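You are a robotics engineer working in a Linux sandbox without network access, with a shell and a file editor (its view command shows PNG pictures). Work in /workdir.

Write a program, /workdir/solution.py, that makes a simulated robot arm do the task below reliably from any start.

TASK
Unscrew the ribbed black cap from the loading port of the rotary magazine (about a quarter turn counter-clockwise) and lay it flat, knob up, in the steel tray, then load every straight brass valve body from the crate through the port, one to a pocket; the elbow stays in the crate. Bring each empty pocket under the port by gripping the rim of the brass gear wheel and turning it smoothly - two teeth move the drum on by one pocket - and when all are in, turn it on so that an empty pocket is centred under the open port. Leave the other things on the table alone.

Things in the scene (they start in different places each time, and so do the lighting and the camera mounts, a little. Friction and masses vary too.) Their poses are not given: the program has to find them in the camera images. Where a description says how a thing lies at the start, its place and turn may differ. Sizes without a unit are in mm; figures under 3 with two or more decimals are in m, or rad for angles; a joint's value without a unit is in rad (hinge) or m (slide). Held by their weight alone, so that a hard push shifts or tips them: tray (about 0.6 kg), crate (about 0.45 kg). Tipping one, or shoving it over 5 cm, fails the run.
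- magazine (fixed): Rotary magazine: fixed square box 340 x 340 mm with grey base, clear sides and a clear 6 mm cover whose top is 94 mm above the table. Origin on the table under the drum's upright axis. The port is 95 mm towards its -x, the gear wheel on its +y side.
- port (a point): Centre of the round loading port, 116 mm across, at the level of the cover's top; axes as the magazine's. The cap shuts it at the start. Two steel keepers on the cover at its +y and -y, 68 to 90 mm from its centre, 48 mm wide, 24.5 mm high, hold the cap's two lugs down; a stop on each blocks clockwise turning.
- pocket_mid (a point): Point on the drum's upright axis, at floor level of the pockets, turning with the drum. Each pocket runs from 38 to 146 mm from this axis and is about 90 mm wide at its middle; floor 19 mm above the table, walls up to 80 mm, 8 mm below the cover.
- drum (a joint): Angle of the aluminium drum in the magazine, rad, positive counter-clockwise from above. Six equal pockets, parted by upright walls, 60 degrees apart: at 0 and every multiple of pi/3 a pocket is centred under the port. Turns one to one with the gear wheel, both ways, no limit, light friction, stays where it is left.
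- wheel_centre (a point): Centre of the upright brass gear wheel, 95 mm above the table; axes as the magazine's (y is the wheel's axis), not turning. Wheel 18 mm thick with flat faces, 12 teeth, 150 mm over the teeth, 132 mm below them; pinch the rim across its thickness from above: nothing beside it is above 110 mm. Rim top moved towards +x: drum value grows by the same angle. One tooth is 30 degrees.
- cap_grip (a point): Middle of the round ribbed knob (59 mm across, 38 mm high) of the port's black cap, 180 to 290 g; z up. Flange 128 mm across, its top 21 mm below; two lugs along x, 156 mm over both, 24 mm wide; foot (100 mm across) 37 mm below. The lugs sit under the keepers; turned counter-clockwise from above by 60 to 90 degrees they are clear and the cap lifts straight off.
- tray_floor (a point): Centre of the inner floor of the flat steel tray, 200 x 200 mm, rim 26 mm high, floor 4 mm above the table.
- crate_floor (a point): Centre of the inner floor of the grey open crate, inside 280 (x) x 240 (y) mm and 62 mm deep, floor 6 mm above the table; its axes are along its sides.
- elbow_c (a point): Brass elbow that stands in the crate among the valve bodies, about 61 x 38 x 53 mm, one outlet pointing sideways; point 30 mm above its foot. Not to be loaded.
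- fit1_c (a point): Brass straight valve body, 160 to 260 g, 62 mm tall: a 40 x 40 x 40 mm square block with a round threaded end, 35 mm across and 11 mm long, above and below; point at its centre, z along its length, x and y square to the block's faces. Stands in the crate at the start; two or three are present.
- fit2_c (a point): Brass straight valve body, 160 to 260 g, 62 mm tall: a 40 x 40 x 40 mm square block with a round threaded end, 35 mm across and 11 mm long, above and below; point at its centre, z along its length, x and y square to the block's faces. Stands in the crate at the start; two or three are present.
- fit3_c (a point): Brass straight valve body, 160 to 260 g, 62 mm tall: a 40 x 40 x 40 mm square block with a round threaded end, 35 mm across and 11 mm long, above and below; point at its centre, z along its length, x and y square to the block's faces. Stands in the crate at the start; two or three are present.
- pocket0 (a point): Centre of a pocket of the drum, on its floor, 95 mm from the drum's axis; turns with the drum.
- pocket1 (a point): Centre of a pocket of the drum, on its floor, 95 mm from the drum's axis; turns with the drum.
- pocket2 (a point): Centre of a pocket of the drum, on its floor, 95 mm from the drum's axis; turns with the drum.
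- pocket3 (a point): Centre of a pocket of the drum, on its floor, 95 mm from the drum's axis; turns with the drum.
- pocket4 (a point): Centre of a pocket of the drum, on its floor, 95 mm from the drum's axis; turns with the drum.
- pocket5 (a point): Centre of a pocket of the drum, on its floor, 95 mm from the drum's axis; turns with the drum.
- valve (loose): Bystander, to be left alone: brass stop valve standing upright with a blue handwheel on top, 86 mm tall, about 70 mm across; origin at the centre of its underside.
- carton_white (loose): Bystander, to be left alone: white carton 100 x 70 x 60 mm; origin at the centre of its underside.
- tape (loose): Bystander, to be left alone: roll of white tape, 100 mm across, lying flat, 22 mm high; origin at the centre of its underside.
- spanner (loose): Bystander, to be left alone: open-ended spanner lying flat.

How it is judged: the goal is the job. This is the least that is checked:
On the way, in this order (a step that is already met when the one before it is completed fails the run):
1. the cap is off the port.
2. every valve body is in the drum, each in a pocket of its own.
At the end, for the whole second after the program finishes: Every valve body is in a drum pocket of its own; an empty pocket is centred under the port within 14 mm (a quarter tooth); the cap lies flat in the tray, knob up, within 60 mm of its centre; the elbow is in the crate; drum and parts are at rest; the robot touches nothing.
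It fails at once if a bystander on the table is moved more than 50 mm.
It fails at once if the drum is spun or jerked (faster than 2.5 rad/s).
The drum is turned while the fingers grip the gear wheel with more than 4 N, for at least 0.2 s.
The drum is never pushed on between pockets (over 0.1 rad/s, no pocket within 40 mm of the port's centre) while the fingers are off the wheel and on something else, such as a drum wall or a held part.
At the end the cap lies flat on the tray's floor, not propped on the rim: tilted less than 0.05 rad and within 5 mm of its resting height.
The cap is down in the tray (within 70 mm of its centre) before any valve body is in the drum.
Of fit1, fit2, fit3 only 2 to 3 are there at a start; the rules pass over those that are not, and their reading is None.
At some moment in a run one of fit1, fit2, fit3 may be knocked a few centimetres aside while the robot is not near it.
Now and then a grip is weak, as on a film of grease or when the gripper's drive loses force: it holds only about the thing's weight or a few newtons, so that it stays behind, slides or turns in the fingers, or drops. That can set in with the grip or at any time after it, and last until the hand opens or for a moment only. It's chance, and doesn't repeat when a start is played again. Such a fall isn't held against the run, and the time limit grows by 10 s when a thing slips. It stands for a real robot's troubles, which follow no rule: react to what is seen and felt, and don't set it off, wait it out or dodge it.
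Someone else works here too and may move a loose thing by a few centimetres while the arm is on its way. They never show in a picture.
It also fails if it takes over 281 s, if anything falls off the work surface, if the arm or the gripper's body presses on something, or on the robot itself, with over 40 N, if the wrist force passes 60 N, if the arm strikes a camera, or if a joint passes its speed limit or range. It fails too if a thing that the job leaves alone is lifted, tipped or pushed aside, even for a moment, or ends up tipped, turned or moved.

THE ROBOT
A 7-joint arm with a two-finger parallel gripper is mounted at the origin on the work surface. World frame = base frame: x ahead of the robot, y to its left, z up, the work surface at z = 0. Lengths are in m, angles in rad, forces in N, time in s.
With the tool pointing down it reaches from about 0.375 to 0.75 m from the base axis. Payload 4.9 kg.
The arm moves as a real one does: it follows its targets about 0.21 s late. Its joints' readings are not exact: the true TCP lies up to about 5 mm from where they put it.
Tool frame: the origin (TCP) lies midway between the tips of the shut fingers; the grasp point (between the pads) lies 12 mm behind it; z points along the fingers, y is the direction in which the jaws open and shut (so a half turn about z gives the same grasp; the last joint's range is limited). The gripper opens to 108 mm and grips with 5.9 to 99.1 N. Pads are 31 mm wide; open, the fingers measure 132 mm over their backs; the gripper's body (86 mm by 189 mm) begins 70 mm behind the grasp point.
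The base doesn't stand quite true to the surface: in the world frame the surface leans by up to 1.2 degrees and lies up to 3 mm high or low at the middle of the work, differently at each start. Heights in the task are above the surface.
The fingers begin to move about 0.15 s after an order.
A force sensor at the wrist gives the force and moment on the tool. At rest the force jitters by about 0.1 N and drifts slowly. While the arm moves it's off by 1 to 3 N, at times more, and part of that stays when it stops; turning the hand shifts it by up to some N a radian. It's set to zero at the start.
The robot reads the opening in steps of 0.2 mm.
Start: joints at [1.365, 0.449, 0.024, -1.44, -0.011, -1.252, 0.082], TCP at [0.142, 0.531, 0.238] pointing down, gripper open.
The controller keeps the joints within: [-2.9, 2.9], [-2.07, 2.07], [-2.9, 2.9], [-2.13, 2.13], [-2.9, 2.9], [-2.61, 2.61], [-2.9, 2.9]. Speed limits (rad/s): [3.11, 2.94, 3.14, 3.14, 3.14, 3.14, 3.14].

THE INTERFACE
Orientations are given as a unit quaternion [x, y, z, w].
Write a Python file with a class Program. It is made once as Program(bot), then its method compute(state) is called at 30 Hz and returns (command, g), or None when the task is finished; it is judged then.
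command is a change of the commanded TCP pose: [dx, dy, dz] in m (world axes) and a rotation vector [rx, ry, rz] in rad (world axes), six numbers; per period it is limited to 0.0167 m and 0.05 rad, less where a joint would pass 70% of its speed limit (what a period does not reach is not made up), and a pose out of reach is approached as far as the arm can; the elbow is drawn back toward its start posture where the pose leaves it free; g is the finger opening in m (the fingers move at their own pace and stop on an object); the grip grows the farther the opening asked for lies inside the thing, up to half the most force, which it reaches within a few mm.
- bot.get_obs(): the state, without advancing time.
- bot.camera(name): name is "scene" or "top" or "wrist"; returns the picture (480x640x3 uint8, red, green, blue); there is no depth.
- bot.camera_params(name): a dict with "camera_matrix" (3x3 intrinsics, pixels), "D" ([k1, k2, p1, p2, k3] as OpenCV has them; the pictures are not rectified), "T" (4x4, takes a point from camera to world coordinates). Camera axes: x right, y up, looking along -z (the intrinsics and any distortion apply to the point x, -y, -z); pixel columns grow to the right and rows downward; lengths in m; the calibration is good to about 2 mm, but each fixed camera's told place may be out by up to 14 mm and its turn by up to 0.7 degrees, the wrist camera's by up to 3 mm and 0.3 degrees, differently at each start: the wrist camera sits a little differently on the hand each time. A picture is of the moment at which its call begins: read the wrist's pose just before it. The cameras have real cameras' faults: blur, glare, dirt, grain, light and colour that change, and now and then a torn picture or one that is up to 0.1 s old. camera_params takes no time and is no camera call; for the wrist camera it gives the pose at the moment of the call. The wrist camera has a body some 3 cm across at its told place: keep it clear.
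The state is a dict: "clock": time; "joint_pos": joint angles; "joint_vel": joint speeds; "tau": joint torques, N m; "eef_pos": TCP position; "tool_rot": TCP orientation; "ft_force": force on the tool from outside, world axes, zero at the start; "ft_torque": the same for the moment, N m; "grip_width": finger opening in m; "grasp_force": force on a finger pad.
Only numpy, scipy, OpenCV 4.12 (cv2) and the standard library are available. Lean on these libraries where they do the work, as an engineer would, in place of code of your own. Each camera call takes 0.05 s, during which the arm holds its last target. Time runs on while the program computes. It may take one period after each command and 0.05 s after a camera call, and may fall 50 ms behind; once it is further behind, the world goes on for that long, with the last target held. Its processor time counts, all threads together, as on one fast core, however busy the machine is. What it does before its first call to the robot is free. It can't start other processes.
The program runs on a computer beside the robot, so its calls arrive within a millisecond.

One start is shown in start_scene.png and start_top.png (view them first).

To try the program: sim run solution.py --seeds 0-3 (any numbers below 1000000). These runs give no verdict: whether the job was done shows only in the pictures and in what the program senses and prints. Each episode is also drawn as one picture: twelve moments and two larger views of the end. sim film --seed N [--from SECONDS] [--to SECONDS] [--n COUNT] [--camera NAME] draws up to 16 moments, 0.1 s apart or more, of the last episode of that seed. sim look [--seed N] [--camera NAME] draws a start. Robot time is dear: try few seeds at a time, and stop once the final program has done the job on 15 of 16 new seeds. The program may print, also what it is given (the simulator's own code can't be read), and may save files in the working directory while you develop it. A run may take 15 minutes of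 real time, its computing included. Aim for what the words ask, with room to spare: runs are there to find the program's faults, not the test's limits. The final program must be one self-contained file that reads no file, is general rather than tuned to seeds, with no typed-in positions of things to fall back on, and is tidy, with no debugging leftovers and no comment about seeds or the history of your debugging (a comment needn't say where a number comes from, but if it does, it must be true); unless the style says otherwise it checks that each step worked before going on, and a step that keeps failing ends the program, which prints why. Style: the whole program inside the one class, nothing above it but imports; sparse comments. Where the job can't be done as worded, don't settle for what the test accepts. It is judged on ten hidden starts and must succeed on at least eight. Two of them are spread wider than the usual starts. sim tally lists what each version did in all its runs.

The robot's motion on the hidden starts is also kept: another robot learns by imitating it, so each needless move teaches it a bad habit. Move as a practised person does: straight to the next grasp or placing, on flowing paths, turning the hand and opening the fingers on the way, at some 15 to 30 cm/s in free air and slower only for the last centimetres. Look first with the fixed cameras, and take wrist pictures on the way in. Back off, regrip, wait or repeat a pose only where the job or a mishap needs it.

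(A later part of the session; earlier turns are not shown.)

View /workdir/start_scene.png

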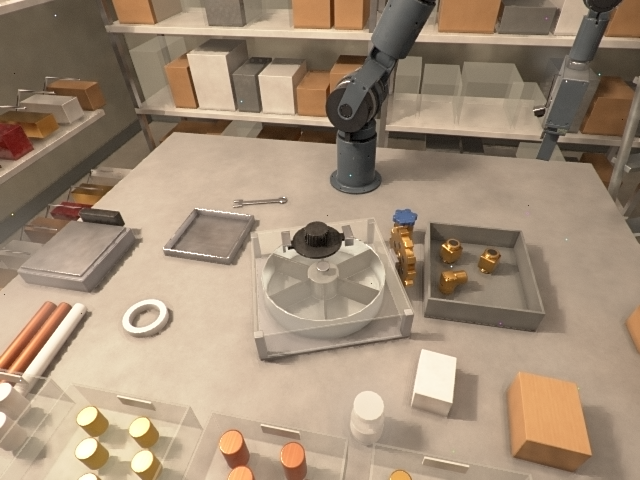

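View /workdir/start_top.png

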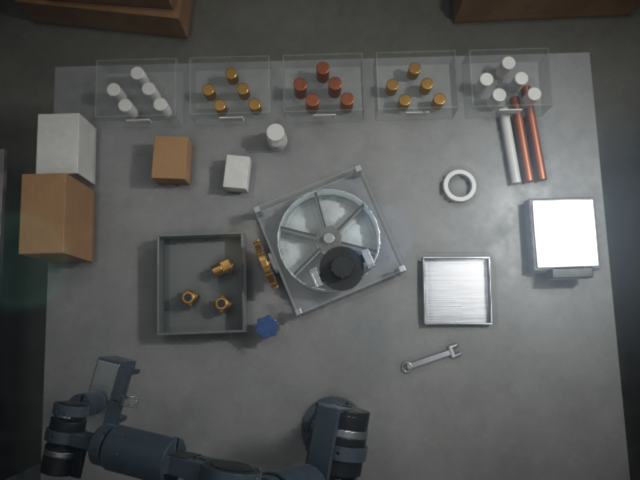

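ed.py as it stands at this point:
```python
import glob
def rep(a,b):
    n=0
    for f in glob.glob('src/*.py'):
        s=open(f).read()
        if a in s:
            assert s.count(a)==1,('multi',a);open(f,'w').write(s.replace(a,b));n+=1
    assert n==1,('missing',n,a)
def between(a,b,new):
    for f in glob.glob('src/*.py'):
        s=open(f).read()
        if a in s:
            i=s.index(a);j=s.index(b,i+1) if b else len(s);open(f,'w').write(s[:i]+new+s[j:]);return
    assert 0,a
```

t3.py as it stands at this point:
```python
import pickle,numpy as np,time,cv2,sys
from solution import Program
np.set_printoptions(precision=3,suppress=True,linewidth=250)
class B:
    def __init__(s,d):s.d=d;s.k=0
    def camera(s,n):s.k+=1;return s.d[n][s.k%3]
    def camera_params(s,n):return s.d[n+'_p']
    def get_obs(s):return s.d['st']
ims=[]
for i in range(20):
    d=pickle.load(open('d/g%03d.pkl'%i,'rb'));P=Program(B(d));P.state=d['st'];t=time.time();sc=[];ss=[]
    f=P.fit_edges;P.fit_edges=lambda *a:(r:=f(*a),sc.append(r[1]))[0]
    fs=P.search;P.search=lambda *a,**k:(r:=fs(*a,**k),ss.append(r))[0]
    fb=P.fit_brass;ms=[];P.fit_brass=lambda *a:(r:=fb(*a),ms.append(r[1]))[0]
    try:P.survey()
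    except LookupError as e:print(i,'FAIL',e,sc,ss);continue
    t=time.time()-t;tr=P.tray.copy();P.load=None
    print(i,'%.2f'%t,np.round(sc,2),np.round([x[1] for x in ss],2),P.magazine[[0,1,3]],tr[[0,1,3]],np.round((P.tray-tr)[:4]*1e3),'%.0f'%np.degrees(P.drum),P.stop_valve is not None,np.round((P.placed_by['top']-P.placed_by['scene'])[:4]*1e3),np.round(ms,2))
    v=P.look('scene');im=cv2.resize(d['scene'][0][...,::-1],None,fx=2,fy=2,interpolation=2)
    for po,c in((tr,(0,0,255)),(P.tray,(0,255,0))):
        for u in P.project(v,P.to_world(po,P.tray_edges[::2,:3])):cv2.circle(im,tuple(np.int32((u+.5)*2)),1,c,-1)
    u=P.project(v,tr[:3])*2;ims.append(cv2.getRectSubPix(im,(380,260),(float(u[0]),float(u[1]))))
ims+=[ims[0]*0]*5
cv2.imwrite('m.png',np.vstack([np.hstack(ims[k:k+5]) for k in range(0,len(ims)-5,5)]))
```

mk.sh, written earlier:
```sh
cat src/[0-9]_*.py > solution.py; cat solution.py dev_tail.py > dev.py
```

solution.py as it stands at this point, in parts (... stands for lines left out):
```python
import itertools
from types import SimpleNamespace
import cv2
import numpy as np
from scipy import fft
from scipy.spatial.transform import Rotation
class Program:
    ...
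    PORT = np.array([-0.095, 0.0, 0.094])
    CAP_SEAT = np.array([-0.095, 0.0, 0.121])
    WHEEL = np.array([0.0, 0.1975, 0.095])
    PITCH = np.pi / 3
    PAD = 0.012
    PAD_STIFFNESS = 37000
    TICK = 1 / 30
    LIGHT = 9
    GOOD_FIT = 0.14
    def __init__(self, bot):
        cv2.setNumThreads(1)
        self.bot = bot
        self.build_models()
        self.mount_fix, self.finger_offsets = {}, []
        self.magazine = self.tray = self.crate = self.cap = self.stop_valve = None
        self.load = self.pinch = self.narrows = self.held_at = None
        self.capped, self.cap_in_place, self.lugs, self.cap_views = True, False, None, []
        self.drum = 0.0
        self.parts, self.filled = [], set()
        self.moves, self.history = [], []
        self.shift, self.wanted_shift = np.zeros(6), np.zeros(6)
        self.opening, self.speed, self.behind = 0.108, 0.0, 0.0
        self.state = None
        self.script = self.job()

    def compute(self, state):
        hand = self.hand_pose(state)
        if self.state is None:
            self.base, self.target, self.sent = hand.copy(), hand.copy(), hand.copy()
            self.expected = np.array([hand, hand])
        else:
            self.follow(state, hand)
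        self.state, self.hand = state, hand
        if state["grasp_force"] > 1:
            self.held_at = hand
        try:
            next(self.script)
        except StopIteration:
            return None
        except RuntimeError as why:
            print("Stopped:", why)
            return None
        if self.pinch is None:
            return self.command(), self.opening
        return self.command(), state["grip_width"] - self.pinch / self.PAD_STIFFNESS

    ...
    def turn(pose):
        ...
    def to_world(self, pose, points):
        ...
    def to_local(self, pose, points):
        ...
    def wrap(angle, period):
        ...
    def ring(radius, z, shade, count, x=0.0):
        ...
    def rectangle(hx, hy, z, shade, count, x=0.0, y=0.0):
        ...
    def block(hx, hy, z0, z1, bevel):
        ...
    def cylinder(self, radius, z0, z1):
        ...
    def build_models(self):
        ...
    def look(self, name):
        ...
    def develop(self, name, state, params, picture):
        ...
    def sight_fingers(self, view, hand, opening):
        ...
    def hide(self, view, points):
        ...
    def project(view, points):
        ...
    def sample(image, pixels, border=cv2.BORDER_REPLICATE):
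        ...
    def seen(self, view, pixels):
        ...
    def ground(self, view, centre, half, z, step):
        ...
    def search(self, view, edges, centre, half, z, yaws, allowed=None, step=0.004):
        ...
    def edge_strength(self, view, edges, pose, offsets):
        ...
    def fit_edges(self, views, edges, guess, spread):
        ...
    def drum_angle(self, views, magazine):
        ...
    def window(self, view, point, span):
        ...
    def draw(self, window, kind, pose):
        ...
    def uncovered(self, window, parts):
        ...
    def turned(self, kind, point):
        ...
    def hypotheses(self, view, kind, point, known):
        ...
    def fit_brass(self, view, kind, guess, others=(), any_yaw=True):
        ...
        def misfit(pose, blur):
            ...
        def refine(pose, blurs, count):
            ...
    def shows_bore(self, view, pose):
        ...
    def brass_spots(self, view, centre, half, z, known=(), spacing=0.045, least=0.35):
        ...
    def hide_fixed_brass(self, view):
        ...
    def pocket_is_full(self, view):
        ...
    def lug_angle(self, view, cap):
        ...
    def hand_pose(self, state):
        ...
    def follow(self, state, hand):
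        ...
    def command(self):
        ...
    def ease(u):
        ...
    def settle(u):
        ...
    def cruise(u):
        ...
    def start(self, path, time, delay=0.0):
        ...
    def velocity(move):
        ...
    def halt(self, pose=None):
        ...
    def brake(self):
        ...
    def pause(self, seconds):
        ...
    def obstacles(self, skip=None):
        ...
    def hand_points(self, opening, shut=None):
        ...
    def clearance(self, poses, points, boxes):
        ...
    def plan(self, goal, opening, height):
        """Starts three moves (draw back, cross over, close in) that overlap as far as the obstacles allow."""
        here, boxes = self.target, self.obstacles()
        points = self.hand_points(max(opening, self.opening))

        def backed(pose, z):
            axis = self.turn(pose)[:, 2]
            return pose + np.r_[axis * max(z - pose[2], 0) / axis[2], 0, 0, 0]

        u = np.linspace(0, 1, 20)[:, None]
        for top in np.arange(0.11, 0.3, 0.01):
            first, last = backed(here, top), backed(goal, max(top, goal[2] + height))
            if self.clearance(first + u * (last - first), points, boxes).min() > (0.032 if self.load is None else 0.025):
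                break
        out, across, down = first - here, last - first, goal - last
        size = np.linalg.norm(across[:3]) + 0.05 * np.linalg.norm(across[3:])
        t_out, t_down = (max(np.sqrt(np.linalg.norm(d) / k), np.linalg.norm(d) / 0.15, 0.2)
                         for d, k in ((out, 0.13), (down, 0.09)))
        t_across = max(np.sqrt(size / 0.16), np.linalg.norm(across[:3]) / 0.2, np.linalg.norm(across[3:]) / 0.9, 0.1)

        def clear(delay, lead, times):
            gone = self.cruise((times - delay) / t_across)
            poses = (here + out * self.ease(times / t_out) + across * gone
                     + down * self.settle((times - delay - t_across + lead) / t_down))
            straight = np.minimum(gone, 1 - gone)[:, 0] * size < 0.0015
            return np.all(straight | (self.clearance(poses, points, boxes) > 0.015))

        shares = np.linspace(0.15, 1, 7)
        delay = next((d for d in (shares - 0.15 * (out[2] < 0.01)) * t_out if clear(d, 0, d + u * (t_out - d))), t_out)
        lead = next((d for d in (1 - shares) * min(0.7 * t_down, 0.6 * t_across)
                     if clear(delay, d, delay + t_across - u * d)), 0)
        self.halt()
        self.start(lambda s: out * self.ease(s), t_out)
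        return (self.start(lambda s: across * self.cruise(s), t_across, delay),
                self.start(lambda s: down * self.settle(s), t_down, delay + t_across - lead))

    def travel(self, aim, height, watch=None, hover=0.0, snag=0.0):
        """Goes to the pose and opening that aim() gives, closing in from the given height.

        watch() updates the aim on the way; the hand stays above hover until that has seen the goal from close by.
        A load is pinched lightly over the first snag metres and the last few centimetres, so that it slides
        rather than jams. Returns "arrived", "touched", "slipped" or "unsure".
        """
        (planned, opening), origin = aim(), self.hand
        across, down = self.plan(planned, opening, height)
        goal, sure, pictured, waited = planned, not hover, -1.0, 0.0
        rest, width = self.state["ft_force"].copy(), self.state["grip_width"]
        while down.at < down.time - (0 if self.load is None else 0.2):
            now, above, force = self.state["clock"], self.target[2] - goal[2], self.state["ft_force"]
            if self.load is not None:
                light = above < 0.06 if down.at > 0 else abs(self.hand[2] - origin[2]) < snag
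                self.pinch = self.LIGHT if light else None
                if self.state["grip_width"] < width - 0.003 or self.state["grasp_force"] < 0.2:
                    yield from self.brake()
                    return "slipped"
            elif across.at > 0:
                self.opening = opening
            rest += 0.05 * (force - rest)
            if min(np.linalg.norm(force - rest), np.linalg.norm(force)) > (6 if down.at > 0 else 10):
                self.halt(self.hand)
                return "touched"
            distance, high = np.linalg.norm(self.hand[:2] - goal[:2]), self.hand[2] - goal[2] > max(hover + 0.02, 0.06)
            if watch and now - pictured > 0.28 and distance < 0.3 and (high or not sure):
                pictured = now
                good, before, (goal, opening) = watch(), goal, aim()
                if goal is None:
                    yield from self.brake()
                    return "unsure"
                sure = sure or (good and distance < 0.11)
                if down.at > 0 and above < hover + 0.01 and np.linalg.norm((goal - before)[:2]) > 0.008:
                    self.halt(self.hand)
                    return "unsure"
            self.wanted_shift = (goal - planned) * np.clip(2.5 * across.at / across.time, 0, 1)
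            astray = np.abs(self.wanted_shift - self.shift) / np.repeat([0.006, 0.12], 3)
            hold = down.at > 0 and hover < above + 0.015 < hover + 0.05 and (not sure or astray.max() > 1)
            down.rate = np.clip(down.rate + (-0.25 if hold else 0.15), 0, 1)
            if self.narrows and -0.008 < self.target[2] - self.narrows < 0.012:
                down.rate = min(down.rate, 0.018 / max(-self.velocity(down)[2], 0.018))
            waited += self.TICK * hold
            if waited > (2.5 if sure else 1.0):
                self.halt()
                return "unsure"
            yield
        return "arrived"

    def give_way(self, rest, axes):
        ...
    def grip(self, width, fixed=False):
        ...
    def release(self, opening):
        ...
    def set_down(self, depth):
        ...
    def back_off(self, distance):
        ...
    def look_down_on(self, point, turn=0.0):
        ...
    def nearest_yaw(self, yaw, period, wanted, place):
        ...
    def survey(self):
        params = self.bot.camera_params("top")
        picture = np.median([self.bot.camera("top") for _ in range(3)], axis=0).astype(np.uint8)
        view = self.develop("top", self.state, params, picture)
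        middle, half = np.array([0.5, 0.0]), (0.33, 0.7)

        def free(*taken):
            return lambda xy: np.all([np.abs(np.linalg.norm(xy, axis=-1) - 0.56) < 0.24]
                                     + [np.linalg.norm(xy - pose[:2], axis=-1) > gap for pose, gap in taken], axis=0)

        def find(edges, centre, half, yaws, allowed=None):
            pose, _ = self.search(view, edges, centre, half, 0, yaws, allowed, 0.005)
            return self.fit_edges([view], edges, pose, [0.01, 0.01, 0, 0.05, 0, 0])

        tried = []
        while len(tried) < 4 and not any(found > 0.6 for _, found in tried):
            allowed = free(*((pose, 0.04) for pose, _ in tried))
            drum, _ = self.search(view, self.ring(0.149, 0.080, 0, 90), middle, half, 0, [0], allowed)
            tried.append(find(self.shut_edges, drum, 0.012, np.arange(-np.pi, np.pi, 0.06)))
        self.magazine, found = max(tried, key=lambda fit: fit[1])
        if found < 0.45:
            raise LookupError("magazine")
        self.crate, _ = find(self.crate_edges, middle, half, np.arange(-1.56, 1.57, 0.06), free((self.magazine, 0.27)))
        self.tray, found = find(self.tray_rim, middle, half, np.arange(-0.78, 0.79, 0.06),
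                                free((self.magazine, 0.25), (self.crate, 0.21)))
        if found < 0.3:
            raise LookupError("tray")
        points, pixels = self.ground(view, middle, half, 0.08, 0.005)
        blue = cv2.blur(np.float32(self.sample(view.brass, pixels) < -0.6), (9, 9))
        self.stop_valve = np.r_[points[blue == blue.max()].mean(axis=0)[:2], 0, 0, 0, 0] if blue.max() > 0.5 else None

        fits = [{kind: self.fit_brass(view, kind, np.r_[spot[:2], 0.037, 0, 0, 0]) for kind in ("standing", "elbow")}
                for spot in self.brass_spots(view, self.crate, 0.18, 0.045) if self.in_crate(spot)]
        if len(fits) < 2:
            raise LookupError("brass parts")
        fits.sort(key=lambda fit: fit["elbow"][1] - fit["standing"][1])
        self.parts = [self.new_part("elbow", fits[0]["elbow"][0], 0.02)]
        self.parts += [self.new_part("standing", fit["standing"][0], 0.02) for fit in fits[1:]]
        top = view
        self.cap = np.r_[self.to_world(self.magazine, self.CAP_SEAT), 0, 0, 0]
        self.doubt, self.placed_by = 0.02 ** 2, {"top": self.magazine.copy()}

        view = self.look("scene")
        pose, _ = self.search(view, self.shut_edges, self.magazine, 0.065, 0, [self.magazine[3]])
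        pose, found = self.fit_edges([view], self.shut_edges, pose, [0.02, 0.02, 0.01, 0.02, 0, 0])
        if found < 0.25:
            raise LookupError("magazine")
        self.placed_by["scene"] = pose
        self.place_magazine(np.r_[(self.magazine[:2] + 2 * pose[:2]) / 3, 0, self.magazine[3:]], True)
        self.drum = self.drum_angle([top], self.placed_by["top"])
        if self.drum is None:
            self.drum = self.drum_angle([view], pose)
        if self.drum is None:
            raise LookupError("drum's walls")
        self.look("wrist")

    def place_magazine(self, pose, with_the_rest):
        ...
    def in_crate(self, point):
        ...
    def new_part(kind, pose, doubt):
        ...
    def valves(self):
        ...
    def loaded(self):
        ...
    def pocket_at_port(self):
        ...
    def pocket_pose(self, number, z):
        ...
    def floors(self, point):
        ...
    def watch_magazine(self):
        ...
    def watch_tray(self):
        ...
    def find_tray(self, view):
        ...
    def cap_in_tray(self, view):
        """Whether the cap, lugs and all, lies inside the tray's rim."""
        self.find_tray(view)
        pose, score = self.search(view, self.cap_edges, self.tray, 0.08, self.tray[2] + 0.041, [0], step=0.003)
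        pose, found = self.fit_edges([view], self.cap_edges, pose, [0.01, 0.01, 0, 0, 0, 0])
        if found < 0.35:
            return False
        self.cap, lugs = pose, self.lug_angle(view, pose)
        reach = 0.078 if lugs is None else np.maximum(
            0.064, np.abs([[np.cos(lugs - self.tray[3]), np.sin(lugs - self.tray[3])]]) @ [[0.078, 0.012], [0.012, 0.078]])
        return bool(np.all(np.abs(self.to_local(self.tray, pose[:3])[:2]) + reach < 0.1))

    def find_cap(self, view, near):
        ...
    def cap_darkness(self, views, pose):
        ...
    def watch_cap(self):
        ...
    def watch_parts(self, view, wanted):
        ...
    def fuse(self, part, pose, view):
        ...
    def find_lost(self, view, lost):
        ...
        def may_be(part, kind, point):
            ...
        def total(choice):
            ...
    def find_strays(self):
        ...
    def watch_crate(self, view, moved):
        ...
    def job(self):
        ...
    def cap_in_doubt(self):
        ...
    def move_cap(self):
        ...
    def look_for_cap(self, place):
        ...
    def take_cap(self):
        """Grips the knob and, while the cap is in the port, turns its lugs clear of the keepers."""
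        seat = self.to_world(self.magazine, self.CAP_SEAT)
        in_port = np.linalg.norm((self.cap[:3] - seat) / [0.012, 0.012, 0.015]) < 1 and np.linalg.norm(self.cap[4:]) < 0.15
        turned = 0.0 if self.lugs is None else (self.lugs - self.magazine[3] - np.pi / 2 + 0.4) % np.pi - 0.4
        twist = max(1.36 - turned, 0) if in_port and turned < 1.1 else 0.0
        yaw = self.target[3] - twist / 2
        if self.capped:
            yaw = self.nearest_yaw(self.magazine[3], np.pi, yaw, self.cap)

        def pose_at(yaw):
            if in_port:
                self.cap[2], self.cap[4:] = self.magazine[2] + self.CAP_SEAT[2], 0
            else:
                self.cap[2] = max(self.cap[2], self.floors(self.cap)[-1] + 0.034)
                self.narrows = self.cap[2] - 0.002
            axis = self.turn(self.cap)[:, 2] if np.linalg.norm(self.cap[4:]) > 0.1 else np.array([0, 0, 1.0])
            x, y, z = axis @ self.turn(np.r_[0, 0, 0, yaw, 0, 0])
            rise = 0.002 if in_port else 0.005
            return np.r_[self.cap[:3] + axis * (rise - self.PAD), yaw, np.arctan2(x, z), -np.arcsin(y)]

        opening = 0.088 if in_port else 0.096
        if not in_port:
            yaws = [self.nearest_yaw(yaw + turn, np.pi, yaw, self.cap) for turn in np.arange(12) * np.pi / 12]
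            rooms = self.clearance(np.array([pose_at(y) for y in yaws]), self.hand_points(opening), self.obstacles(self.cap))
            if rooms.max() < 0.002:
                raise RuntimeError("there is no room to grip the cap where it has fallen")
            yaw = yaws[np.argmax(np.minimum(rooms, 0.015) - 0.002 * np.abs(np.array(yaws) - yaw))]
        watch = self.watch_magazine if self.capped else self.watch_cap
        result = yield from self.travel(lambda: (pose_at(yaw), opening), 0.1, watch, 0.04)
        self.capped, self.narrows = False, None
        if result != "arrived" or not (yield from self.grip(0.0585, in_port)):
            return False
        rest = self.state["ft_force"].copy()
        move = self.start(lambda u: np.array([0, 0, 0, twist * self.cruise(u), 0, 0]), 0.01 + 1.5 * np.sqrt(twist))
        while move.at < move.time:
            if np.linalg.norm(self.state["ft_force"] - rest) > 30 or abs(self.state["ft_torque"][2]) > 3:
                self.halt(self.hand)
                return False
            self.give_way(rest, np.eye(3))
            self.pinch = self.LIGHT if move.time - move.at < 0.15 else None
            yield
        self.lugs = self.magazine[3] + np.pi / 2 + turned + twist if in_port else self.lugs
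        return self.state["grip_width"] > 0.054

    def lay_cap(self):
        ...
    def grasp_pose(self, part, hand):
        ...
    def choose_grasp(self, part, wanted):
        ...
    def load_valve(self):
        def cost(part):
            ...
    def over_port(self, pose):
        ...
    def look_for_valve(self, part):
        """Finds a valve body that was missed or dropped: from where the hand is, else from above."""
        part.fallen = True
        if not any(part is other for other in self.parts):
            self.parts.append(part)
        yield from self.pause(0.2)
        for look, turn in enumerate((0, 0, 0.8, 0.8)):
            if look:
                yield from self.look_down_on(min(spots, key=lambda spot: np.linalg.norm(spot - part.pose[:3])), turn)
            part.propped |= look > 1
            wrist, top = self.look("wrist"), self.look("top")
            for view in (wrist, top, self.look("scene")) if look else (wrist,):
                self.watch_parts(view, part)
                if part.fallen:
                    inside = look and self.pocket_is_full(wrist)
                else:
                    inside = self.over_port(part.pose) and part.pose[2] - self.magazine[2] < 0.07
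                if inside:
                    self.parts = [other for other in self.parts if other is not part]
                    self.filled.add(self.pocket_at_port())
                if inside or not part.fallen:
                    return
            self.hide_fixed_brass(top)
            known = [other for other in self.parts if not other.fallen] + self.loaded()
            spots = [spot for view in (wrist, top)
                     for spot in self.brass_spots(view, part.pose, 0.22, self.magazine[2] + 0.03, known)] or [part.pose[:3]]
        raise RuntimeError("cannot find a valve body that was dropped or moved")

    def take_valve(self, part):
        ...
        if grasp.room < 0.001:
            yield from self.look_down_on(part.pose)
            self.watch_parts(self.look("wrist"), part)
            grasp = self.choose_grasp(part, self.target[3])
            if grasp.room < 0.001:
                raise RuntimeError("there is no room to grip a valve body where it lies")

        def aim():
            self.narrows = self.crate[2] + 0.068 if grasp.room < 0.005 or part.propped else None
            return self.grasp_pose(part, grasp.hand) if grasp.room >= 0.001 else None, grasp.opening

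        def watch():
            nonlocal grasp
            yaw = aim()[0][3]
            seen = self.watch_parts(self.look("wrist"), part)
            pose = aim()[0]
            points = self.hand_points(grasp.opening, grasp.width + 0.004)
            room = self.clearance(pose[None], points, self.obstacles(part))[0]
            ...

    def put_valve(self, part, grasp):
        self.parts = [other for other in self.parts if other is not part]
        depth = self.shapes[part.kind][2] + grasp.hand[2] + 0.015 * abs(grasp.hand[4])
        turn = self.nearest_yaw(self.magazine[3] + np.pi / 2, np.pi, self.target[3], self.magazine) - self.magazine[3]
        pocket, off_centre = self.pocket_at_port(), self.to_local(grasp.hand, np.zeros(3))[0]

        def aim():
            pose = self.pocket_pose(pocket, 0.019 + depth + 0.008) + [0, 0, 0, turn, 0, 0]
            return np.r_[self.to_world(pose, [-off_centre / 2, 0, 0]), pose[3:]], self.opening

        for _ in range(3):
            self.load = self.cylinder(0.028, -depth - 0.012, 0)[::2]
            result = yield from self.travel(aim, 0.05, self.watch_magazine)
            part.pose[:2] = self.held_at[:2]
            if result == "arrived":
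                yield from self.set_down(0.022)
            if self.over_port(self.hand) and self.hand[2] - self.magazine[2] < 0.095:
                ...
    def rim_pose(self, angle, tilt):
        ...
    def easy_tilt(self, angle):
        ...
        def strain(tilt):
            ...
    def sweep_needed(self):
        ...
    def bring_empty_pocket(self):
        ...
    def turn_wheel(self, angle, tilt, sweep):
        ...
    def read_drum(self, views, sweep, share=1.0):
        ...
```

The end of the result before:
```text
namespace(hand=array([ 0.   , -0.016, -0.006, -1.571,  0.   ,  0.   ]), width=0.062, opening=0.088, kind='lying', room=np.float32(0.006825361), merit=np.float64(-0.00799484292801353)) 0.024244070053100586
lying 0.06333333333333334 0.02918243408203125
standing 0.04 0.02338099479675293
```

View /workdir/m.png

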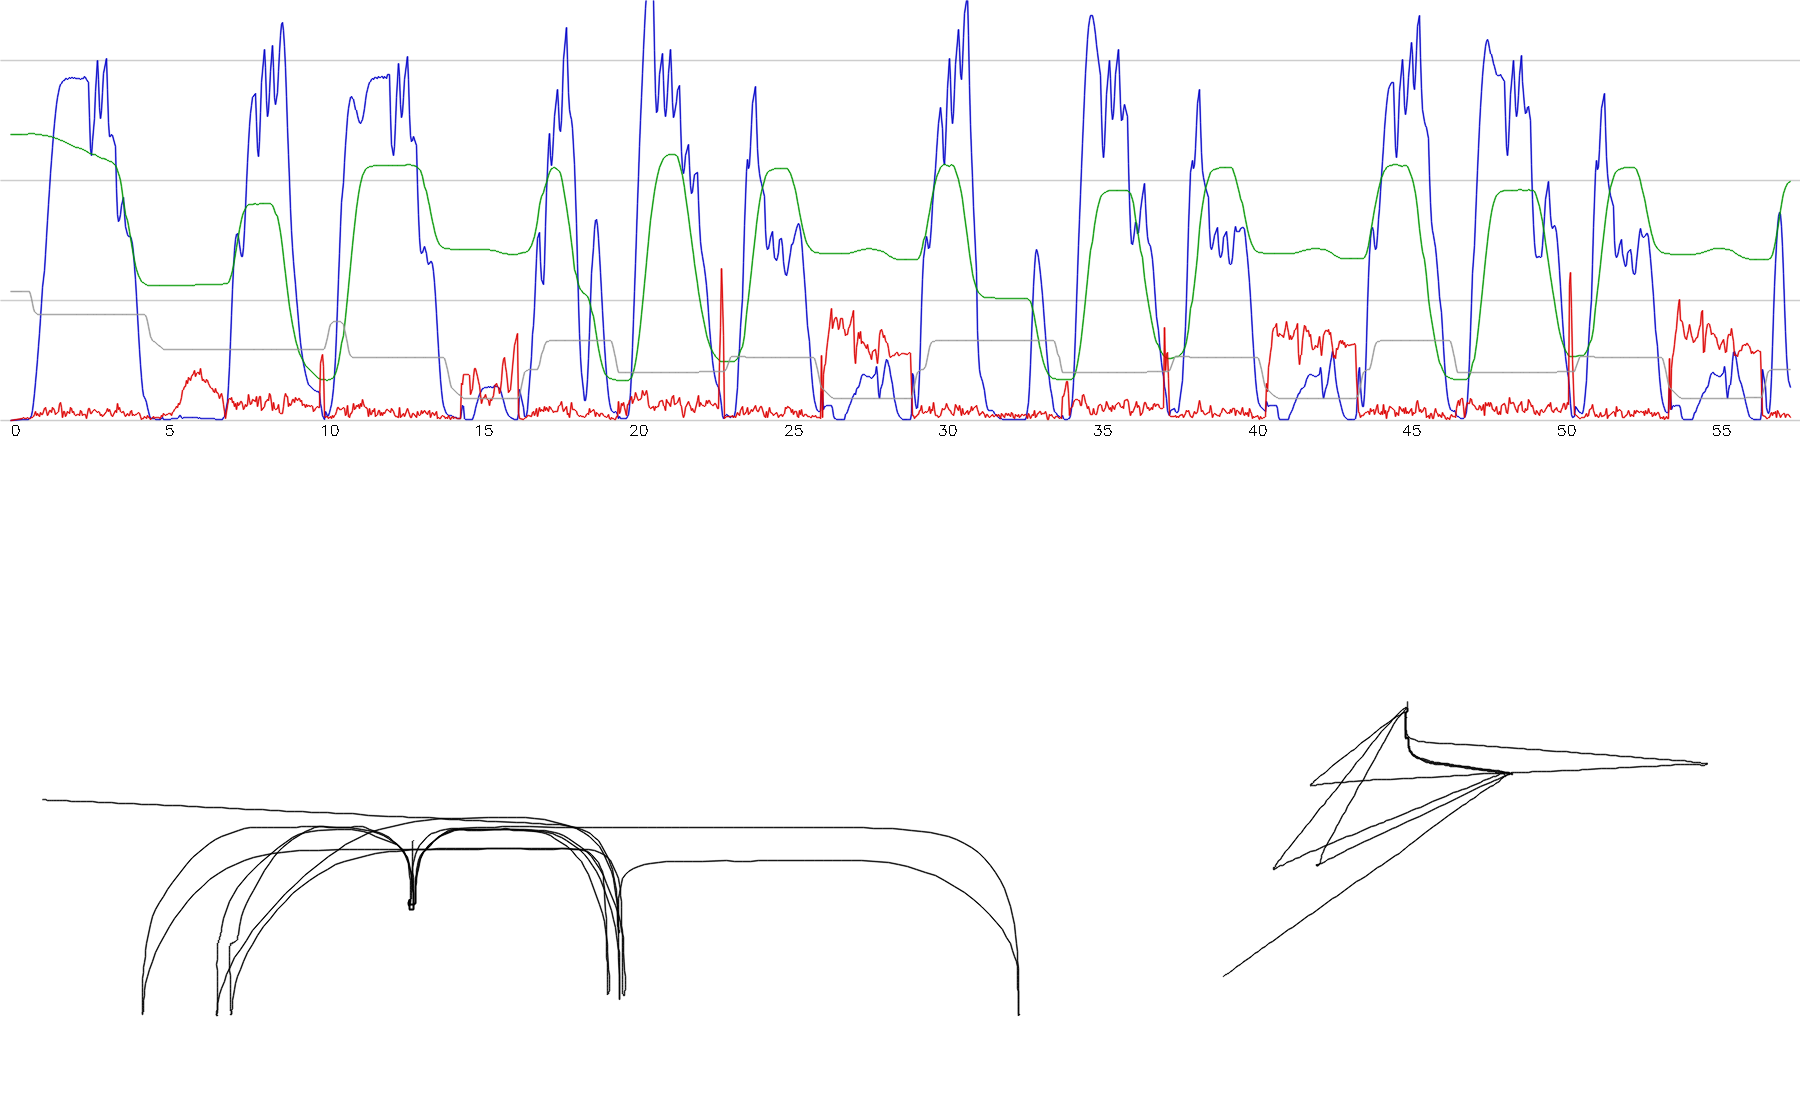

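```bash
cd /workdir && awk 'length>120{print FILENAME":"FNR": "length": "$0}' src/*.py; python3 -m pyflakes solution.py; python3 - <<'E'
import re
s=open('solution.py').read()
for n in sorted(set(re.findall(r'def (\w+)',s))|set(re.findall(r'self\.(\w+)',s))|set(re.findall(r'^    ([A-Z_]+) =',s,re.M))):
    if len(re.findall(r'\b'+n+r'\b',s))<2:print('once',n)
print(sorted(set(re.findall(r'self\.(\w+)',s))-set(re.findall(r'def (\w+)',s))-set(re.findall(r'self\.(\w+)',s[:s.index('def compute')]))))
E
grep -n "#" solution.py
```

```text
src/2_see.py:146: 121:         slope *= seen / np.sqrt(np.abs(slope) ** 2 + 9 * np.median(np.abs(slope[seen])) ** 2 + 0.01) if seen.any() else 0
src/2_see.py:158: 121:                 at = ((rows[:, 0] + 1j * rows[:, 1]) * np.exp(1j * yaw) - complex(*sight) * (rows[:, 2] - height)) / step
src/2_see.py:295: 121:         return pose, error - 0.07 * (kind == "standing" and self.shows_bore(view, pose)), float(area / (shape.sum() + 1))
src/3_move.py:137: 121:             if self.clearance(first + u * (last - first), points, boxes).min() > (0.032 if self.load is None else 0.025):
src/4_track.py:140: 123:             0.064, np.abs([[np.cos(lugs - self.tray[3]), np.sin(lugs - self.tray[3])]]) @ [[0.078, 0.012], [0.012, 0.078]])
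src/4_track.py:160: 121:                 fits.append((found + 0.4 * self.cap_darkness(views, pose) - 0.1 * np.linalg.norm(pose[4:]), pose, views))
src/4_track.py:240: 124:         window = self.window(view, (places.min(axis=0) + places.max(axis=0)) / 2, 1.3 * np.ptp(places, axis=0).max() + 0.12)
src/4_track.py:258: 127:         matched = [(part, pool[k]) for part, (k, _) in zip(lost, max(itertools.product(*choices), key=total)) if k is not None]
src/4_track.py:265: 127:                 vars(part).update(vars(self.new_part(option.kind, option.pose, doubt)), tries=part.tries, propped=part.propped)
src/5_job.py:57: 123:         in_port = np.linalg.norm((self.cap[:3] - seat) / [0.012, 0.012, 0.015]) < 1 and np.linalg.norm(self.cap[4:]) < 0.15
src/5_job.py:78: 125:             rooms = self.clearance(np.array([pose_at(y) for y in yaws]), self.hand_points(opening), self.obstacles(self.cap))
src/5_job.py:103: 126:         yaw = self.nearest_yaw(self.tray[3] + np.pi / 4 + self.target[3] - lugs, np.pi / 2, self.magazine[3] + 0.7, self.tray)
src/5_job.py:106: 126:         result = yield from self.travel(lambda: (np.r_[self.tray[:2], self.tray[2] + 0.016 + depth, yaw, 0, 0], self.opening),
src/5_job.py:153: 129:             return np.linalg.norm(part.pose[:2] - self.hand[:2]) - 30 * min(self.choose_grasp(part, self.target[3]).merit, 0.004)
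src/5_job.py:192: 124:                      for spot in self.brass_spots(view, part.pose, 0.22, self.magazine[2] + 0.03, known)] or [part.pose[:3]]
src/5_job.py:197: 121:         grasp = self.choose_grasp(part, self.target[3] if again else (self.target[3] + self.magazine[3] + np.pi / 2) / 2)
src/5_job.py:280: 122:             result = yield from self.travel(lambda: (self.rim_pose(angle, tilt), 0.052), 0.06, self.watch_magazine, 0.035)
solution.py:1138:50: undefined name 'spots'
solution.py:1154:13: local variable 'spots' is assigned to but never used
once __init__
once compute
['CAP_SEAT', 'GOOD_FIT', 'LIGHT', 'PAD', 'PAD_STIFFNESS', 'PITCH', 'PORT', 'TICK', 'WHEEL', 'base', 'cap_edges', 'crate_edges', 'doubt', 'expected', 'hand', 'open_edges', 'placed_by', 'sent', 'shapes', 'shut_edges', 'target', 'tray_edges', 'tray_rim']
60:    # ---- geometry ----
79:    # An edge model has a row per sample: point, tangent, shade (1 lighter inside, -1 darker, 0 either).
114:        # Shapes of the brass parts: convex solids, dark bores, height of the centre, period in yaw.
122:    # ---- pictures ----
134:        # Yellowness is scaled by the strongest nearby, so that glare and haze do not hide the brass.
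402:    # ---- motion: the target is a sum of overlapping smooth moves plus a correction from sight or touch ----
679:    # ---- keeping track of things ----
786:                # A picture taken at speed may be stale, so it counts for less, above all when it disagrees.
834:                # The scene camera is aligned well enough to share the fit only at the magazine.
964:    # ---- the job ----
1065:        # With its lugs toward the tray's corners the cap has the most room.
1086:        # Ways to hold it, best first: width, cost, then turns, slides along the pads, rises and pitches.
```

```bash
cd /workdir && python3 - <<'E'
from ed import *
rep('''        slope *= seen / np.sqrt(np.abs(slope) ** 2 + 9 * np.median(np.abs(slope[seen])) ** 2 + 0.01) if seen.any() else 0
''','''        noise = np.median(np.abs(slope[seen])) if seen.any() else 0
        slope *= seen / np.sqrt(np.abs(slope) ** 2 + 9 * noise ** 2 + 0.01)
''')
rep('''                at = ((rows[:, 0] + 1j * rows[:, 1]) * np.exp(1j * yaw) - complex(*sight) * (rows[:, 2] - height)) / step
''','''                parallax = complex(*sight) * (rows[:, 2] - height)
                at = ((rows[:, 0] + 1j * rows[:, 1]) * np.exp(1j * yaw) - parallax) / step
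''')
rep('''        return pose, error - 0.07 * (kind == "standing" and self.shows_bore(view, pose)), float(area / (shape.sum() + 1))
''','''        error -= 0.07 * (kind == "standing" and self.shows_bore(view, pose))
        return pose, error, float(area / (shape.sum() + 1))
''')
rep('''        u = np.linspace(0, 1, 20)[:, None]
''','''        u, margin = np.linspace(0, 1, 20)[:, None], 0.032 if self.load is None else 0.025
''')
rep('''.min() > (0.032 if self.load is None else 0.025):''','''.min() > margin:''')
between('''        reach = 0.078 if lugs is None''','''        return bool(np.all(np.abs(self.to_local(self.tray''','''        reach = 0.078
        if lugs is not None:
            along = np.abs([np.cos(lugs - self.tray[3]), np.sin(lugs - self.tray[3])])
            reach = np.maximum(0.064, 0.078 * along + 0.012 * along[::-1])
''')
rep('''                fits.append((found + 0.4 * self.cap_darkness(views, pose) - 0.1 * np.linalg.norm(pose[4:]), pose, views))
''','''                found += 0.4 * self.cap_darkness(views, pose) - 0.1 * np.linalg.norm(pose[4:])
                fits.append((found, pose, views))
''')
rep('''        window = self.window(view, (places.min(axis=0) + places.max(axis=0)) / 2, 1.3 * np.ptp(places, axis=0).max() + 0.12)
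''','''        low, high = places.min(axis=0), places.max(axis=0)
        window = self.window(view, (low + high) / 2, 1.3 * (high - low).max() + 0.12)
''')
rep('''        matched = [(part, pool[k]) for part, (k, _) in zip(lost, max(itertools.product(*choices), key=total)) if k is not None]
        found = []
''','''        best, found = max(itertools.product(*choices), key=total), []
        matched = [(part, pool[k]) for part, (k, _) in zip(lost, best) if k is not None]
''')
rep('''                vars(part).update(vars(self.new_part(option.kind, option.pose, doubt)), tries=part.tries, propped=part.propped)
''','''                part.kind, part.pose, part.fallen = option.kind, option.pose, False
                part.cov = np.diag([doubt, doubt, 0.006]) ** 2
''')
rep('''        seat = self.to_world(self.magazine, self.CAP_SEAT)
        in_port = np.linalg.norm((self.cap[:3] - seat) / [0.012, 0.012, 0.015]) < 1 and np.linalg.norm(self.cap[4:]) < 0.15
''','''        off_seat = self.cap[:3] - self.to_world(self.magazine, self.CAP_SEAT)
        in_port = np.linalg.norm(off_seat / [0.012, 0.012, 0.015]) < 1 and np.linalg.norm(self.cap[4:]) < 0.15
''')
rep('''            rooms = self.clearance(np.array([pose_at(y) for y in yaws]), self.hand_points(opening), self.obstacles(self.cap))
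''','''            poses = np.array([pose_at(option) for option in yaws])
            rooms = self.clearance(poses, self.hand_points(opening), self.obstacles(self.cap))
''')
rep('''        yaw = self.nearest_yaw(self.tray[3] + np.pi / 4 + self.target[3] - lugs, np.pi / 2, self.magazine[3] + 0.7, self.tray)
''','''        diagonal = self.tray[3] + np.pi / 4 + self.target[3] - lugs
        yaw = self.nearest_yaw(diagonal, np.pi / 2, self.magazine[3] + 0.7, self.tray)
''')
rep('''        result = yield from self.travel(lambda: (np.r_[self.tray[:2], self.tray[2] + 0.016 + depth, yaw, 0, 0], self.opening),
                                        0.05, self.watch_tray, snag=0.008)
''','''
        def aim():
            return np.r_[self.tray[:2], self.tray[2] + 0.016 + depth, yaw, 0, 0], self.opening

        result = yield from self.travel(aim, 0.05, self.watch_tray, snag=0.008)
''')
rep('''            return np.linalg.norm(part.pose[:2] - self.hand[:2]) - 30 * min(self.choose_grasp(part, self.target[3]).merit, 0.004)
''','''            merit = self.choose_grasp(part, self.target[3]).merit
            return np.linalg.norm(part.pose[:2] - self.hand[:2]) - 30 * min(merit, 0.004)
''')
rep('''            spots = [spot for view in (wrist, top)
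                     for spot in self.brass_spots(view, part.pose, 0.22, self.magazine[2] + 0.03, known)] or [part.pose[:3]]
''','''            spots = [spot for view in (wrist, top) for spot in self.brass_spots(view, part.pose, 0.22, 0.03, known)]
            place = min(spots, key=lambda spot: np.linalg.norm(spot - part.pose[:3]), default=part.pose)
''')
rep('''        for look, turn in enumerate((0, 0, 0.8, 0.8)):
            if look:
                yield from self.look_down_on(min(spots, key=lambda spot: np.linalg.norm(spot - part.pose[:3])), turn)
''','''        place = part.pose
        for look, turn in enumerate((0, 0, 0.8, 0.8)):
            if look:
                yield from self.look_down_on(place, turn)
''')
rep('''        grasp = self.choose_grasp(part, self.target[3] if again else (self.target[3] + self.magazine[3] + np.pi / 2) / 2)
''','''        halfway = (self.target[3] + self.magazine[3] + np.pi / 2) / 2
        grasp = self.choose_grasp(part, self.target[3] if again else halfway)
''')
rep('''            result = yield from self.travel(lambda: (self.rim_pose(angle, tilt), 0.052), 0.06, self.watch_magazine, 0.035)
''','''            result = yield from self.travel(lambda: (self.rim_pose(angle, tilt), 0.052),
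                                            0.06, self.watch_magazine, 0.035)
''')
rep('''        self.doubt, self.placed_by = 0.02 ** 2, {"top": self.magazine.copy()}
''','''        self.placed_by = {"top": self.magazine.copy()}
''')
rep('''        self.mount_fix, self.finger_offsets = {}, []
''','''        self.mount_fix, self.placed_by, self.finger_offsets = {}, {}, []
''')
rep('''        self.drum = 0.0
''','''        self.drum, self.doubt = 0.0, 0.02 ** 2
''')
rep('''        self.state = None
''','''        self.state = self.hand = self.base = self.target = self.sent = self.expected = None
''')
rep('''    LIGHT = 9
''','''    LIGHT_PINCH = 9
''')
rep('''self.pinch = self.LIGHT if light''','''self.pinch = self.LIGHT_PINCH if light''')
rep('''self.pinch = self.LIGHT if move''','''self.pinch = self.LIGHT_PINCH if move''')
E
sh mk.sh; awk 'length>120{print FILENAME":"FNR": "length": "$0}' src/*.py; python3 -m pyflakes solution.py; python3 t3.py | tail -22 | cut -c1-160
```

```text
0 0.87 [0.78 0.96 0.85 0.67 0.72] [0.51 0.35 0.82 0.67 0.31] [ 0.614 -0.062  0.448] [ 0.541 -0.463  0.102] [0. 0. 0. 0.] -26 True [  4. -13.  14.   0.] [ 0.42  
1 0.84 [0.84 0.89 0.74 0.73 0.93] [0.6  0.4  0.66 0.59 0.34] [ 0.542  0.025 -0.072] [ 0.404 -0.369  0.186] [0. 0. 0. 0.] 24 True [ 17.   2. -11.  -9.] [ 0.4   0
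2 0.89 [0.87 0.94 0.87 0.7  0.99] [0.54 0.43 0.76 0.64 0.35] [ 0.56  -0.103  0.115] [ 0.484 -0.428  0.094] [0. 0. 0. 0.] 16 True [-20.  26.   9.  -3.] [ 0.47  0
3 1.23 [0.38 0.85 0.97 0.92 0.75 0.96] [0.49 0.25 0.46 0.36 0.81 0.53 0.35] [ 0.596 -0.043 -0.068] [ 0.412 -0.353 -0.026] [0. 0. 0. 0.] 28 True [ 23.  -6.  13. 
4 1.01 [0.82 0.83 0.77 0.72 0.93] [0.57 0.37 0.58 0.56 0.34] [ 0.578 -0.079 -0.512] [ 0.407 -0.422 -0.068] [0. 0. 0. 0.] 24 True [ -6.   7.   1. -17.] [0.41 0.0
5 0.89 [0.85 0.92 0.79 0.75 0.99] [0.55 0.39 0.55 0.66 0.32] [ 0.531 -0.092  0.108] [ 0.567 -0.434 -0.007] [0. 0. 0. 0.] -18 True [ -9.   2. -14. -14.] [ 0.46  
6 1.03 [0.81 0.95 0.67 0.6  0.84] [0.56 0.39 0.76 0.68 0.4 ] [ 0.587 -0.14   0.153] [ 0.51  -0.446  0.141] [0. 0. 0. 0.] 20 True [18. -6.  4. 11.] [ 0.43  0.02 
7 1.00 [0.91 0.94 0.84 0.83 0.97] [0.51 0.49 0.68 0.51 0.37] [0.624 0.01  0.221] [ 0.499 -0.409 -0.202] [0. 0. 0. 0.] -29 True [-8. -8. -1. -3.] [ 0.4   0.02  0
8 0.98 [0.88 0.97 0.95 0.64 0.99] [0.63 0.42 0.65 0.68 0.32] [ 0.569 -0.098  0.295] [ 0.558 -0.415  0.367] [0. 0. 0. 0.] 28 True [-14.  -6.   2.   1.] [0.45 0.0
9 0.94 [0.85 0.96 0.78 0.68 0.97] [0.52 0.42 0.67 0.56 0.3 ] [ 0.596 -0.18  -0.4  ] [ 0.377 -0.462  0.008] [0. 0. 0. 0.] 19 True [21. -0.  5. -8.] [ 0.5   0.01 
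10 0.66 [0.86 0.97 0.91 0.75 0.99] [0.59 0.41 0.73 0.66 0.36] [ 0.582 -0.084  0.014] [ 0.544 -0.39   0.001] [0. 0. 0. 0.] 20 True [-7. -5.  1. -9.] [ 0.49  0.03
11 0.62 [0.78 0.75 0.81 0.76 0.98] [0.46 0.35 0.43 0.5  0.28] [ 0.552 -0.12   0.193] [ 0.511 -0.433  0.179] [0. 0. 0. 0.] -18 True [-13.  10.   2.  -4.] [ 0.46 
12 0.76 [0.83 0.78 0.7  0.63 0.96] [0.65 0.44 0.63 0.71 0.34] [0.546 0.062 0.336] [ 0.476 -0.303  0.036] [0. 0. 0. 0.] -22 True [ 7. 11. 16.  4.] [0.48 0.01 0. 
13 0.96 [0.85 0.93 0.6  0.69 0.9 ] [0.55 0.41 0.65 0.53 0.36] [ 0.552 -0.085 -0.021] [ 0.512 -0.403 -0.138] [0. 0. 0. 0.] 17 True [ 22.   5.   2. -11.] [ 0.43  
14 0.63 [0.79 0.96 0.89 0.7  0.97] [0.51 0.37 0.7  0.64 0.3 ] [ 0.609 -0.05   0.104] [ 0.411 -0.364 -0.12 ] [0. 0. 0. 0.] 25 True [ 6.  7.  9. -1.] [ 0.42  0.07
15 0.56 [0.79 0.96 0.56 0.7  0.97] [0.6  0.43 0.78 0.7  0.32] [ 0.583 -0.151 -0.137] [ 0.391 -0.447  0.123] [0. 0. 0. 0.] 19 True [ 7.  9. 20.  4.] [ 0.46  0.02
16 0.57 [0.78 0.84 0.74 0.69 0.98] [0.54 0.38 0.61 0.67 0.32] [ 0.583 -0.167 -0.298] [ 0.421 -0.437 -0.363] [0. 0. 0. 0.] -21 True [-10. -25.  13.   1.] [0.42 0
17 0.50 [0.88 0.76 0.76 0.82 0.89] [0.5  0.47 0.54 0.62 0.29] [ 0.544 -0.007  0.098] [ 0.53  -0.363  0.43 ] [0. 0. 0. 0.] -26 True [ 6.  4. 15.  9.] [ 0.43  0.0
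18 0.54 [0.8  0.96 0.81 0.72 0.93] [0.5  0.34 0.75 0.57 0.35] [ 0.611 -0.012  0.15 ] [ 0.557 -0.358  0.239] [0. 0. 0. 0.] -25 True [-22.  13.   5. -12.] [ 0.47 
19 0.53 [0.88 0.84 0.62 0.68 0.94] [0.65 0.42 0.61 0.64 0.35] [0.514 0.005 0.3  ] [ 0.593 -0.306  0.038] [0. 0. 0. 0.] 29 True [22. 14.  0. -3.] [ 0.43  0.02 -0
```

```bash
cd /workdir && mkdir -p old/r1 && mv runs/* old/r1/ && . ./mkf.sh && mkf fa.py "[('put_valve','z>.09',.35,.006),('put_valve','z>.15',.35,.006)]" && mkf fb.py "[('take_cap','t>5.2 and mv',.6,.004),('put_valve','z>.06',.35,.006),('put_valve','dp<.04',.35,.006)]" && (sim run fa.py --seeds 4; sim run fb.py --seeds 9) 2>&1 | cut -c1-220; show
```

```text
seed 4: ran (48.98 s, 0.75 s of it while the program computed)
  peaks (forces smoothed over 0.04 s; joint_speed as a share of its limit): {'wrist_N': 25.86, 'joint_speed': 0.6}
  printed:
    Stopped: there is no room to grip a valve body where it lies
    id 31569 t 47.5 filled {0} drum 60.5
seed 4 drawn, picture: /workdir/pics/film_44_4.png
1 run
seed 9: ran (49.76 s, 0.28 s of it while the program computed)
  peaks (forces smoothed over 0.04 s; joint_speed as a share of its limit): {'wrist_N': 17.62, 'joint_speed': 0.61}; upsets: ['tray was moved 22 mm at 9.2 s', 'fit3 knocked at 41.5 s']
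  printed:
    id 05054 t 48.3 filled {0, 1} drum 118.5
seed 9 drawn, picture: /workdir/pics/film_45_9.png
1 run
runs/05054
  5.78 FAULT take_cap t>5.2 and mv [-0.095 -0.     0.111]
  7.44 take_cap True 6.9s hand [ 0.516 -0.151  0.114  0.914 -0.001] w 58.4 gf 49 Fmax 3 drum 18.7
 10.76 lay_cap True 3.3s hand [ 0.381 -0.473  0.035  0.797 -0.   ] w 61.7 gf 0 Fmax 19 drum 18.7
 16.29 turn_wheel [-0.163 -0.175] 1.2s hand [ 0.673 -0.002  0.147 -0.403 -0.166] w 18.1 gf 19 Fmax 16 drum 0.5
 19.88 take_valve grasp [ 0.     0.    -0.004  0.     0.   ] open 66 room 15.5 3.3s hand [ 0.53   0.204  0.036  1.095 -0.001] w 39.9 gf 49 Fmax 4 drum 0.5
 20.41 FAULT put_valve z>.06 [-0.219  0.327  0.062]
 20.84 travel slipped 1.0s hand [ 0.528  0.113  0.162  1.114 -0.002] w 46.0 gf 0 Fmax 6 drum 0.5
 21.01 put_valve False 1.1s hand [ 0.527  0.095  0.176  1.117 -0.002] w 39.6 gf 0 Fmax 6 drum 0.5
 21.51 look_for_valve None 0.2s hand [ 0.525  0.09   0.179  1.121 -0.001] w 52.5 gf 0 Fmax 1 drum 0.5
 23.41 take_valve grasp [ 0.008  0.    -0.004  0.     0.   ] open 66 room 6.3 1.9s hand [ 0.536  0.149  0.036  1.085 -0.001] w 39.9 gf 49 Fmax 7 drum 0.5
 25.31 FAULT put_valve dp<.04 [-0.104  0.033  0.183]
 25.76 travel slipped 2.3s hand [ 0.514 -0.146  0.139  1.176  0.001] w 45.8 gf 0 Fmax 6 drum 0.5
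 25.93 put_valve False 2.5s hand [ 0.517 -0.147  0.156  1.176 -0.002] w 45.0 gf 0 Fmax 6 drum 0.5
 26.46 look_for_valve None 0.2s hand [ 0.516 -0.148  0.159  1.176 -0.   ] w 57.9 gf 0 Fmax 0 drum 0.5
 32.08 turn_wheel [0.519 0.175] 2.2s hand [ 0.701 -0.015  0.136 -0.39   0.187] w 18.1 gf 23 Fmax 16 drum 54.5
 32.94 turn_wheel [0.615 0.15 ] 0.9s hand [ 0.706 -0.016  0.134 -0.39   0.167] w 18.1 gf 23 Fmax 14 drum 59.0
 36.66 take_valve grasp [ 0.     0.    -0.004  0.     0.   ] open 66 room 22.2 3.4s hand [0.434 0.301 0.037 1.492 0.007] w 39.9 gf 49 Fmax 4 drum 59.0
 40.42 put_valve True 3.8s hand [ 0.513 -0.152  0.05   1.163  0.011] w 42.9 gf 0 Fmax 13 drum 59.0
 46.23 turn_wheel [0.532 0.175] 2.2s hand [ 0.702 -0.015  0.136 -0.391  0.188] w 18.1 gf 22 Fmax 15 drum 114.5
 47.09 turn_wheel [0.628 0.15 ] 0.9s hand [ 0.706 -0.017  0.133 -0.391  0.167] w 18.1 gf 21 Fmax 13 drum 118.5
runs/31569
  7.04 take_cap True 6.5s hand [ 0.45  -0.106  0.115  1.423 -0.001] w 58.4 gf 49 Fmax 5 drum -17.7
 10.59 lay_cap True 3.5s hand [ 0.581 -0.442  0.032  0.777  0.   ] w 61.5 gf 0 Fmax 22 drum -17.7
 16.06 turn_wheel [0.144 0.15 ] 1.1s hand [0.528 0.103 0.144 0.113 0.145] w 18.0 gf 22 Fmax 16 drum 0.5
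 19.23 take_valve grasp [ 0.     0.    -0.004  1.571  0.   ] open 66 room 34.8 2.9s hand [ 0.579  0.221  0.036  1.511 -0.   ] w 39.8 gf 50 Fmax 5 drum 0.5
 19.96 FAULT put_valve z>.09 [0.071 0.311 0.097]
 20.36 travel slipped 1.1s hand [ 0.571  0.198  0.199  1.525 -0.001] w 45.6 gf 0 Fmax 6 drum 0.5
 20.52 put_valve False 1.3s hand [ 0.566  0.187  0.214  1.529 -0.001] w 42.9 gf 0 Fmax 6 drum 0.5
 21.06 look_for_valve None 0.2s hand [ 0.564  0.184  0.217  1.531 -0.   ] w 55.8 gf 0 Fmax 1 drum 0.5
 23.27 take_valve grasp [ 0.     0.008 -0.004  1.571  0.   ] open 66 room 6.5 2.2s hand [ 0.518  0.3    0.034  1.869 -0.   ] w 39.9 gf 49 Fmax 4 drum 0.5
 24.24 FAULT put_valve z>.15 [0.017 0.391 0.156]
 24.64 travel slipped 1.4s hand [ 0.507  0.23   0.233  1.838 -0.   ] w 45.8 gf 0 Fmax 5 drum 0.5
 24.81 put_valve False 1.5s hand [ 0.504  0.212  0.239  1.829 -0.   ] w 43.1 gf 0 Fmax 5 drum 0.5
 28.18 look_for_valve None 3.0s hand [ 0.527  0.348  0.249  2.619 -0.   ] w 66.0 gf 0 Fmax 2 drum 0.5
 30.82 take_valve grasp [ 0.     0.    -0.006  0.     0.   ] open 66 room 10.1 2.6s hand [0.521 0.233 0.023 2.493 0.   ] w 39.8 gf 50 Fmax 6 drum 0.5
 34.52 put_valve True 3.7s hand [ 0.45  -0.107  0.037  1.692 -0.   ] w 42.8 gf 0 Fmax 25 drum 0.5
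 40.50 turn_wheel [0.519 0.525] 2.2s hand [0.542 0.105 0.137 0.131 0.533] w 18.1 gf 22 Fmax 27 drum 60.5
 44.87 travel touched 2.1s hand [ 0.507  0.365  0.071 -0.093  0.004] w 48.0 gf 3 Fmax 4 drum 60.5
 44.87 take_valve None 4.1s hand [ 0.507  0.365  0.071 -0.093  0.004] w 48.0 gf 3 Fmax 4 drum 60.5
 46.77 look_for_valve None 1.7s hand [ 0.457  0.369  0.249 -0.085  0.006] w 66.0 gf 0 Fmax 2 drum 60.5
```

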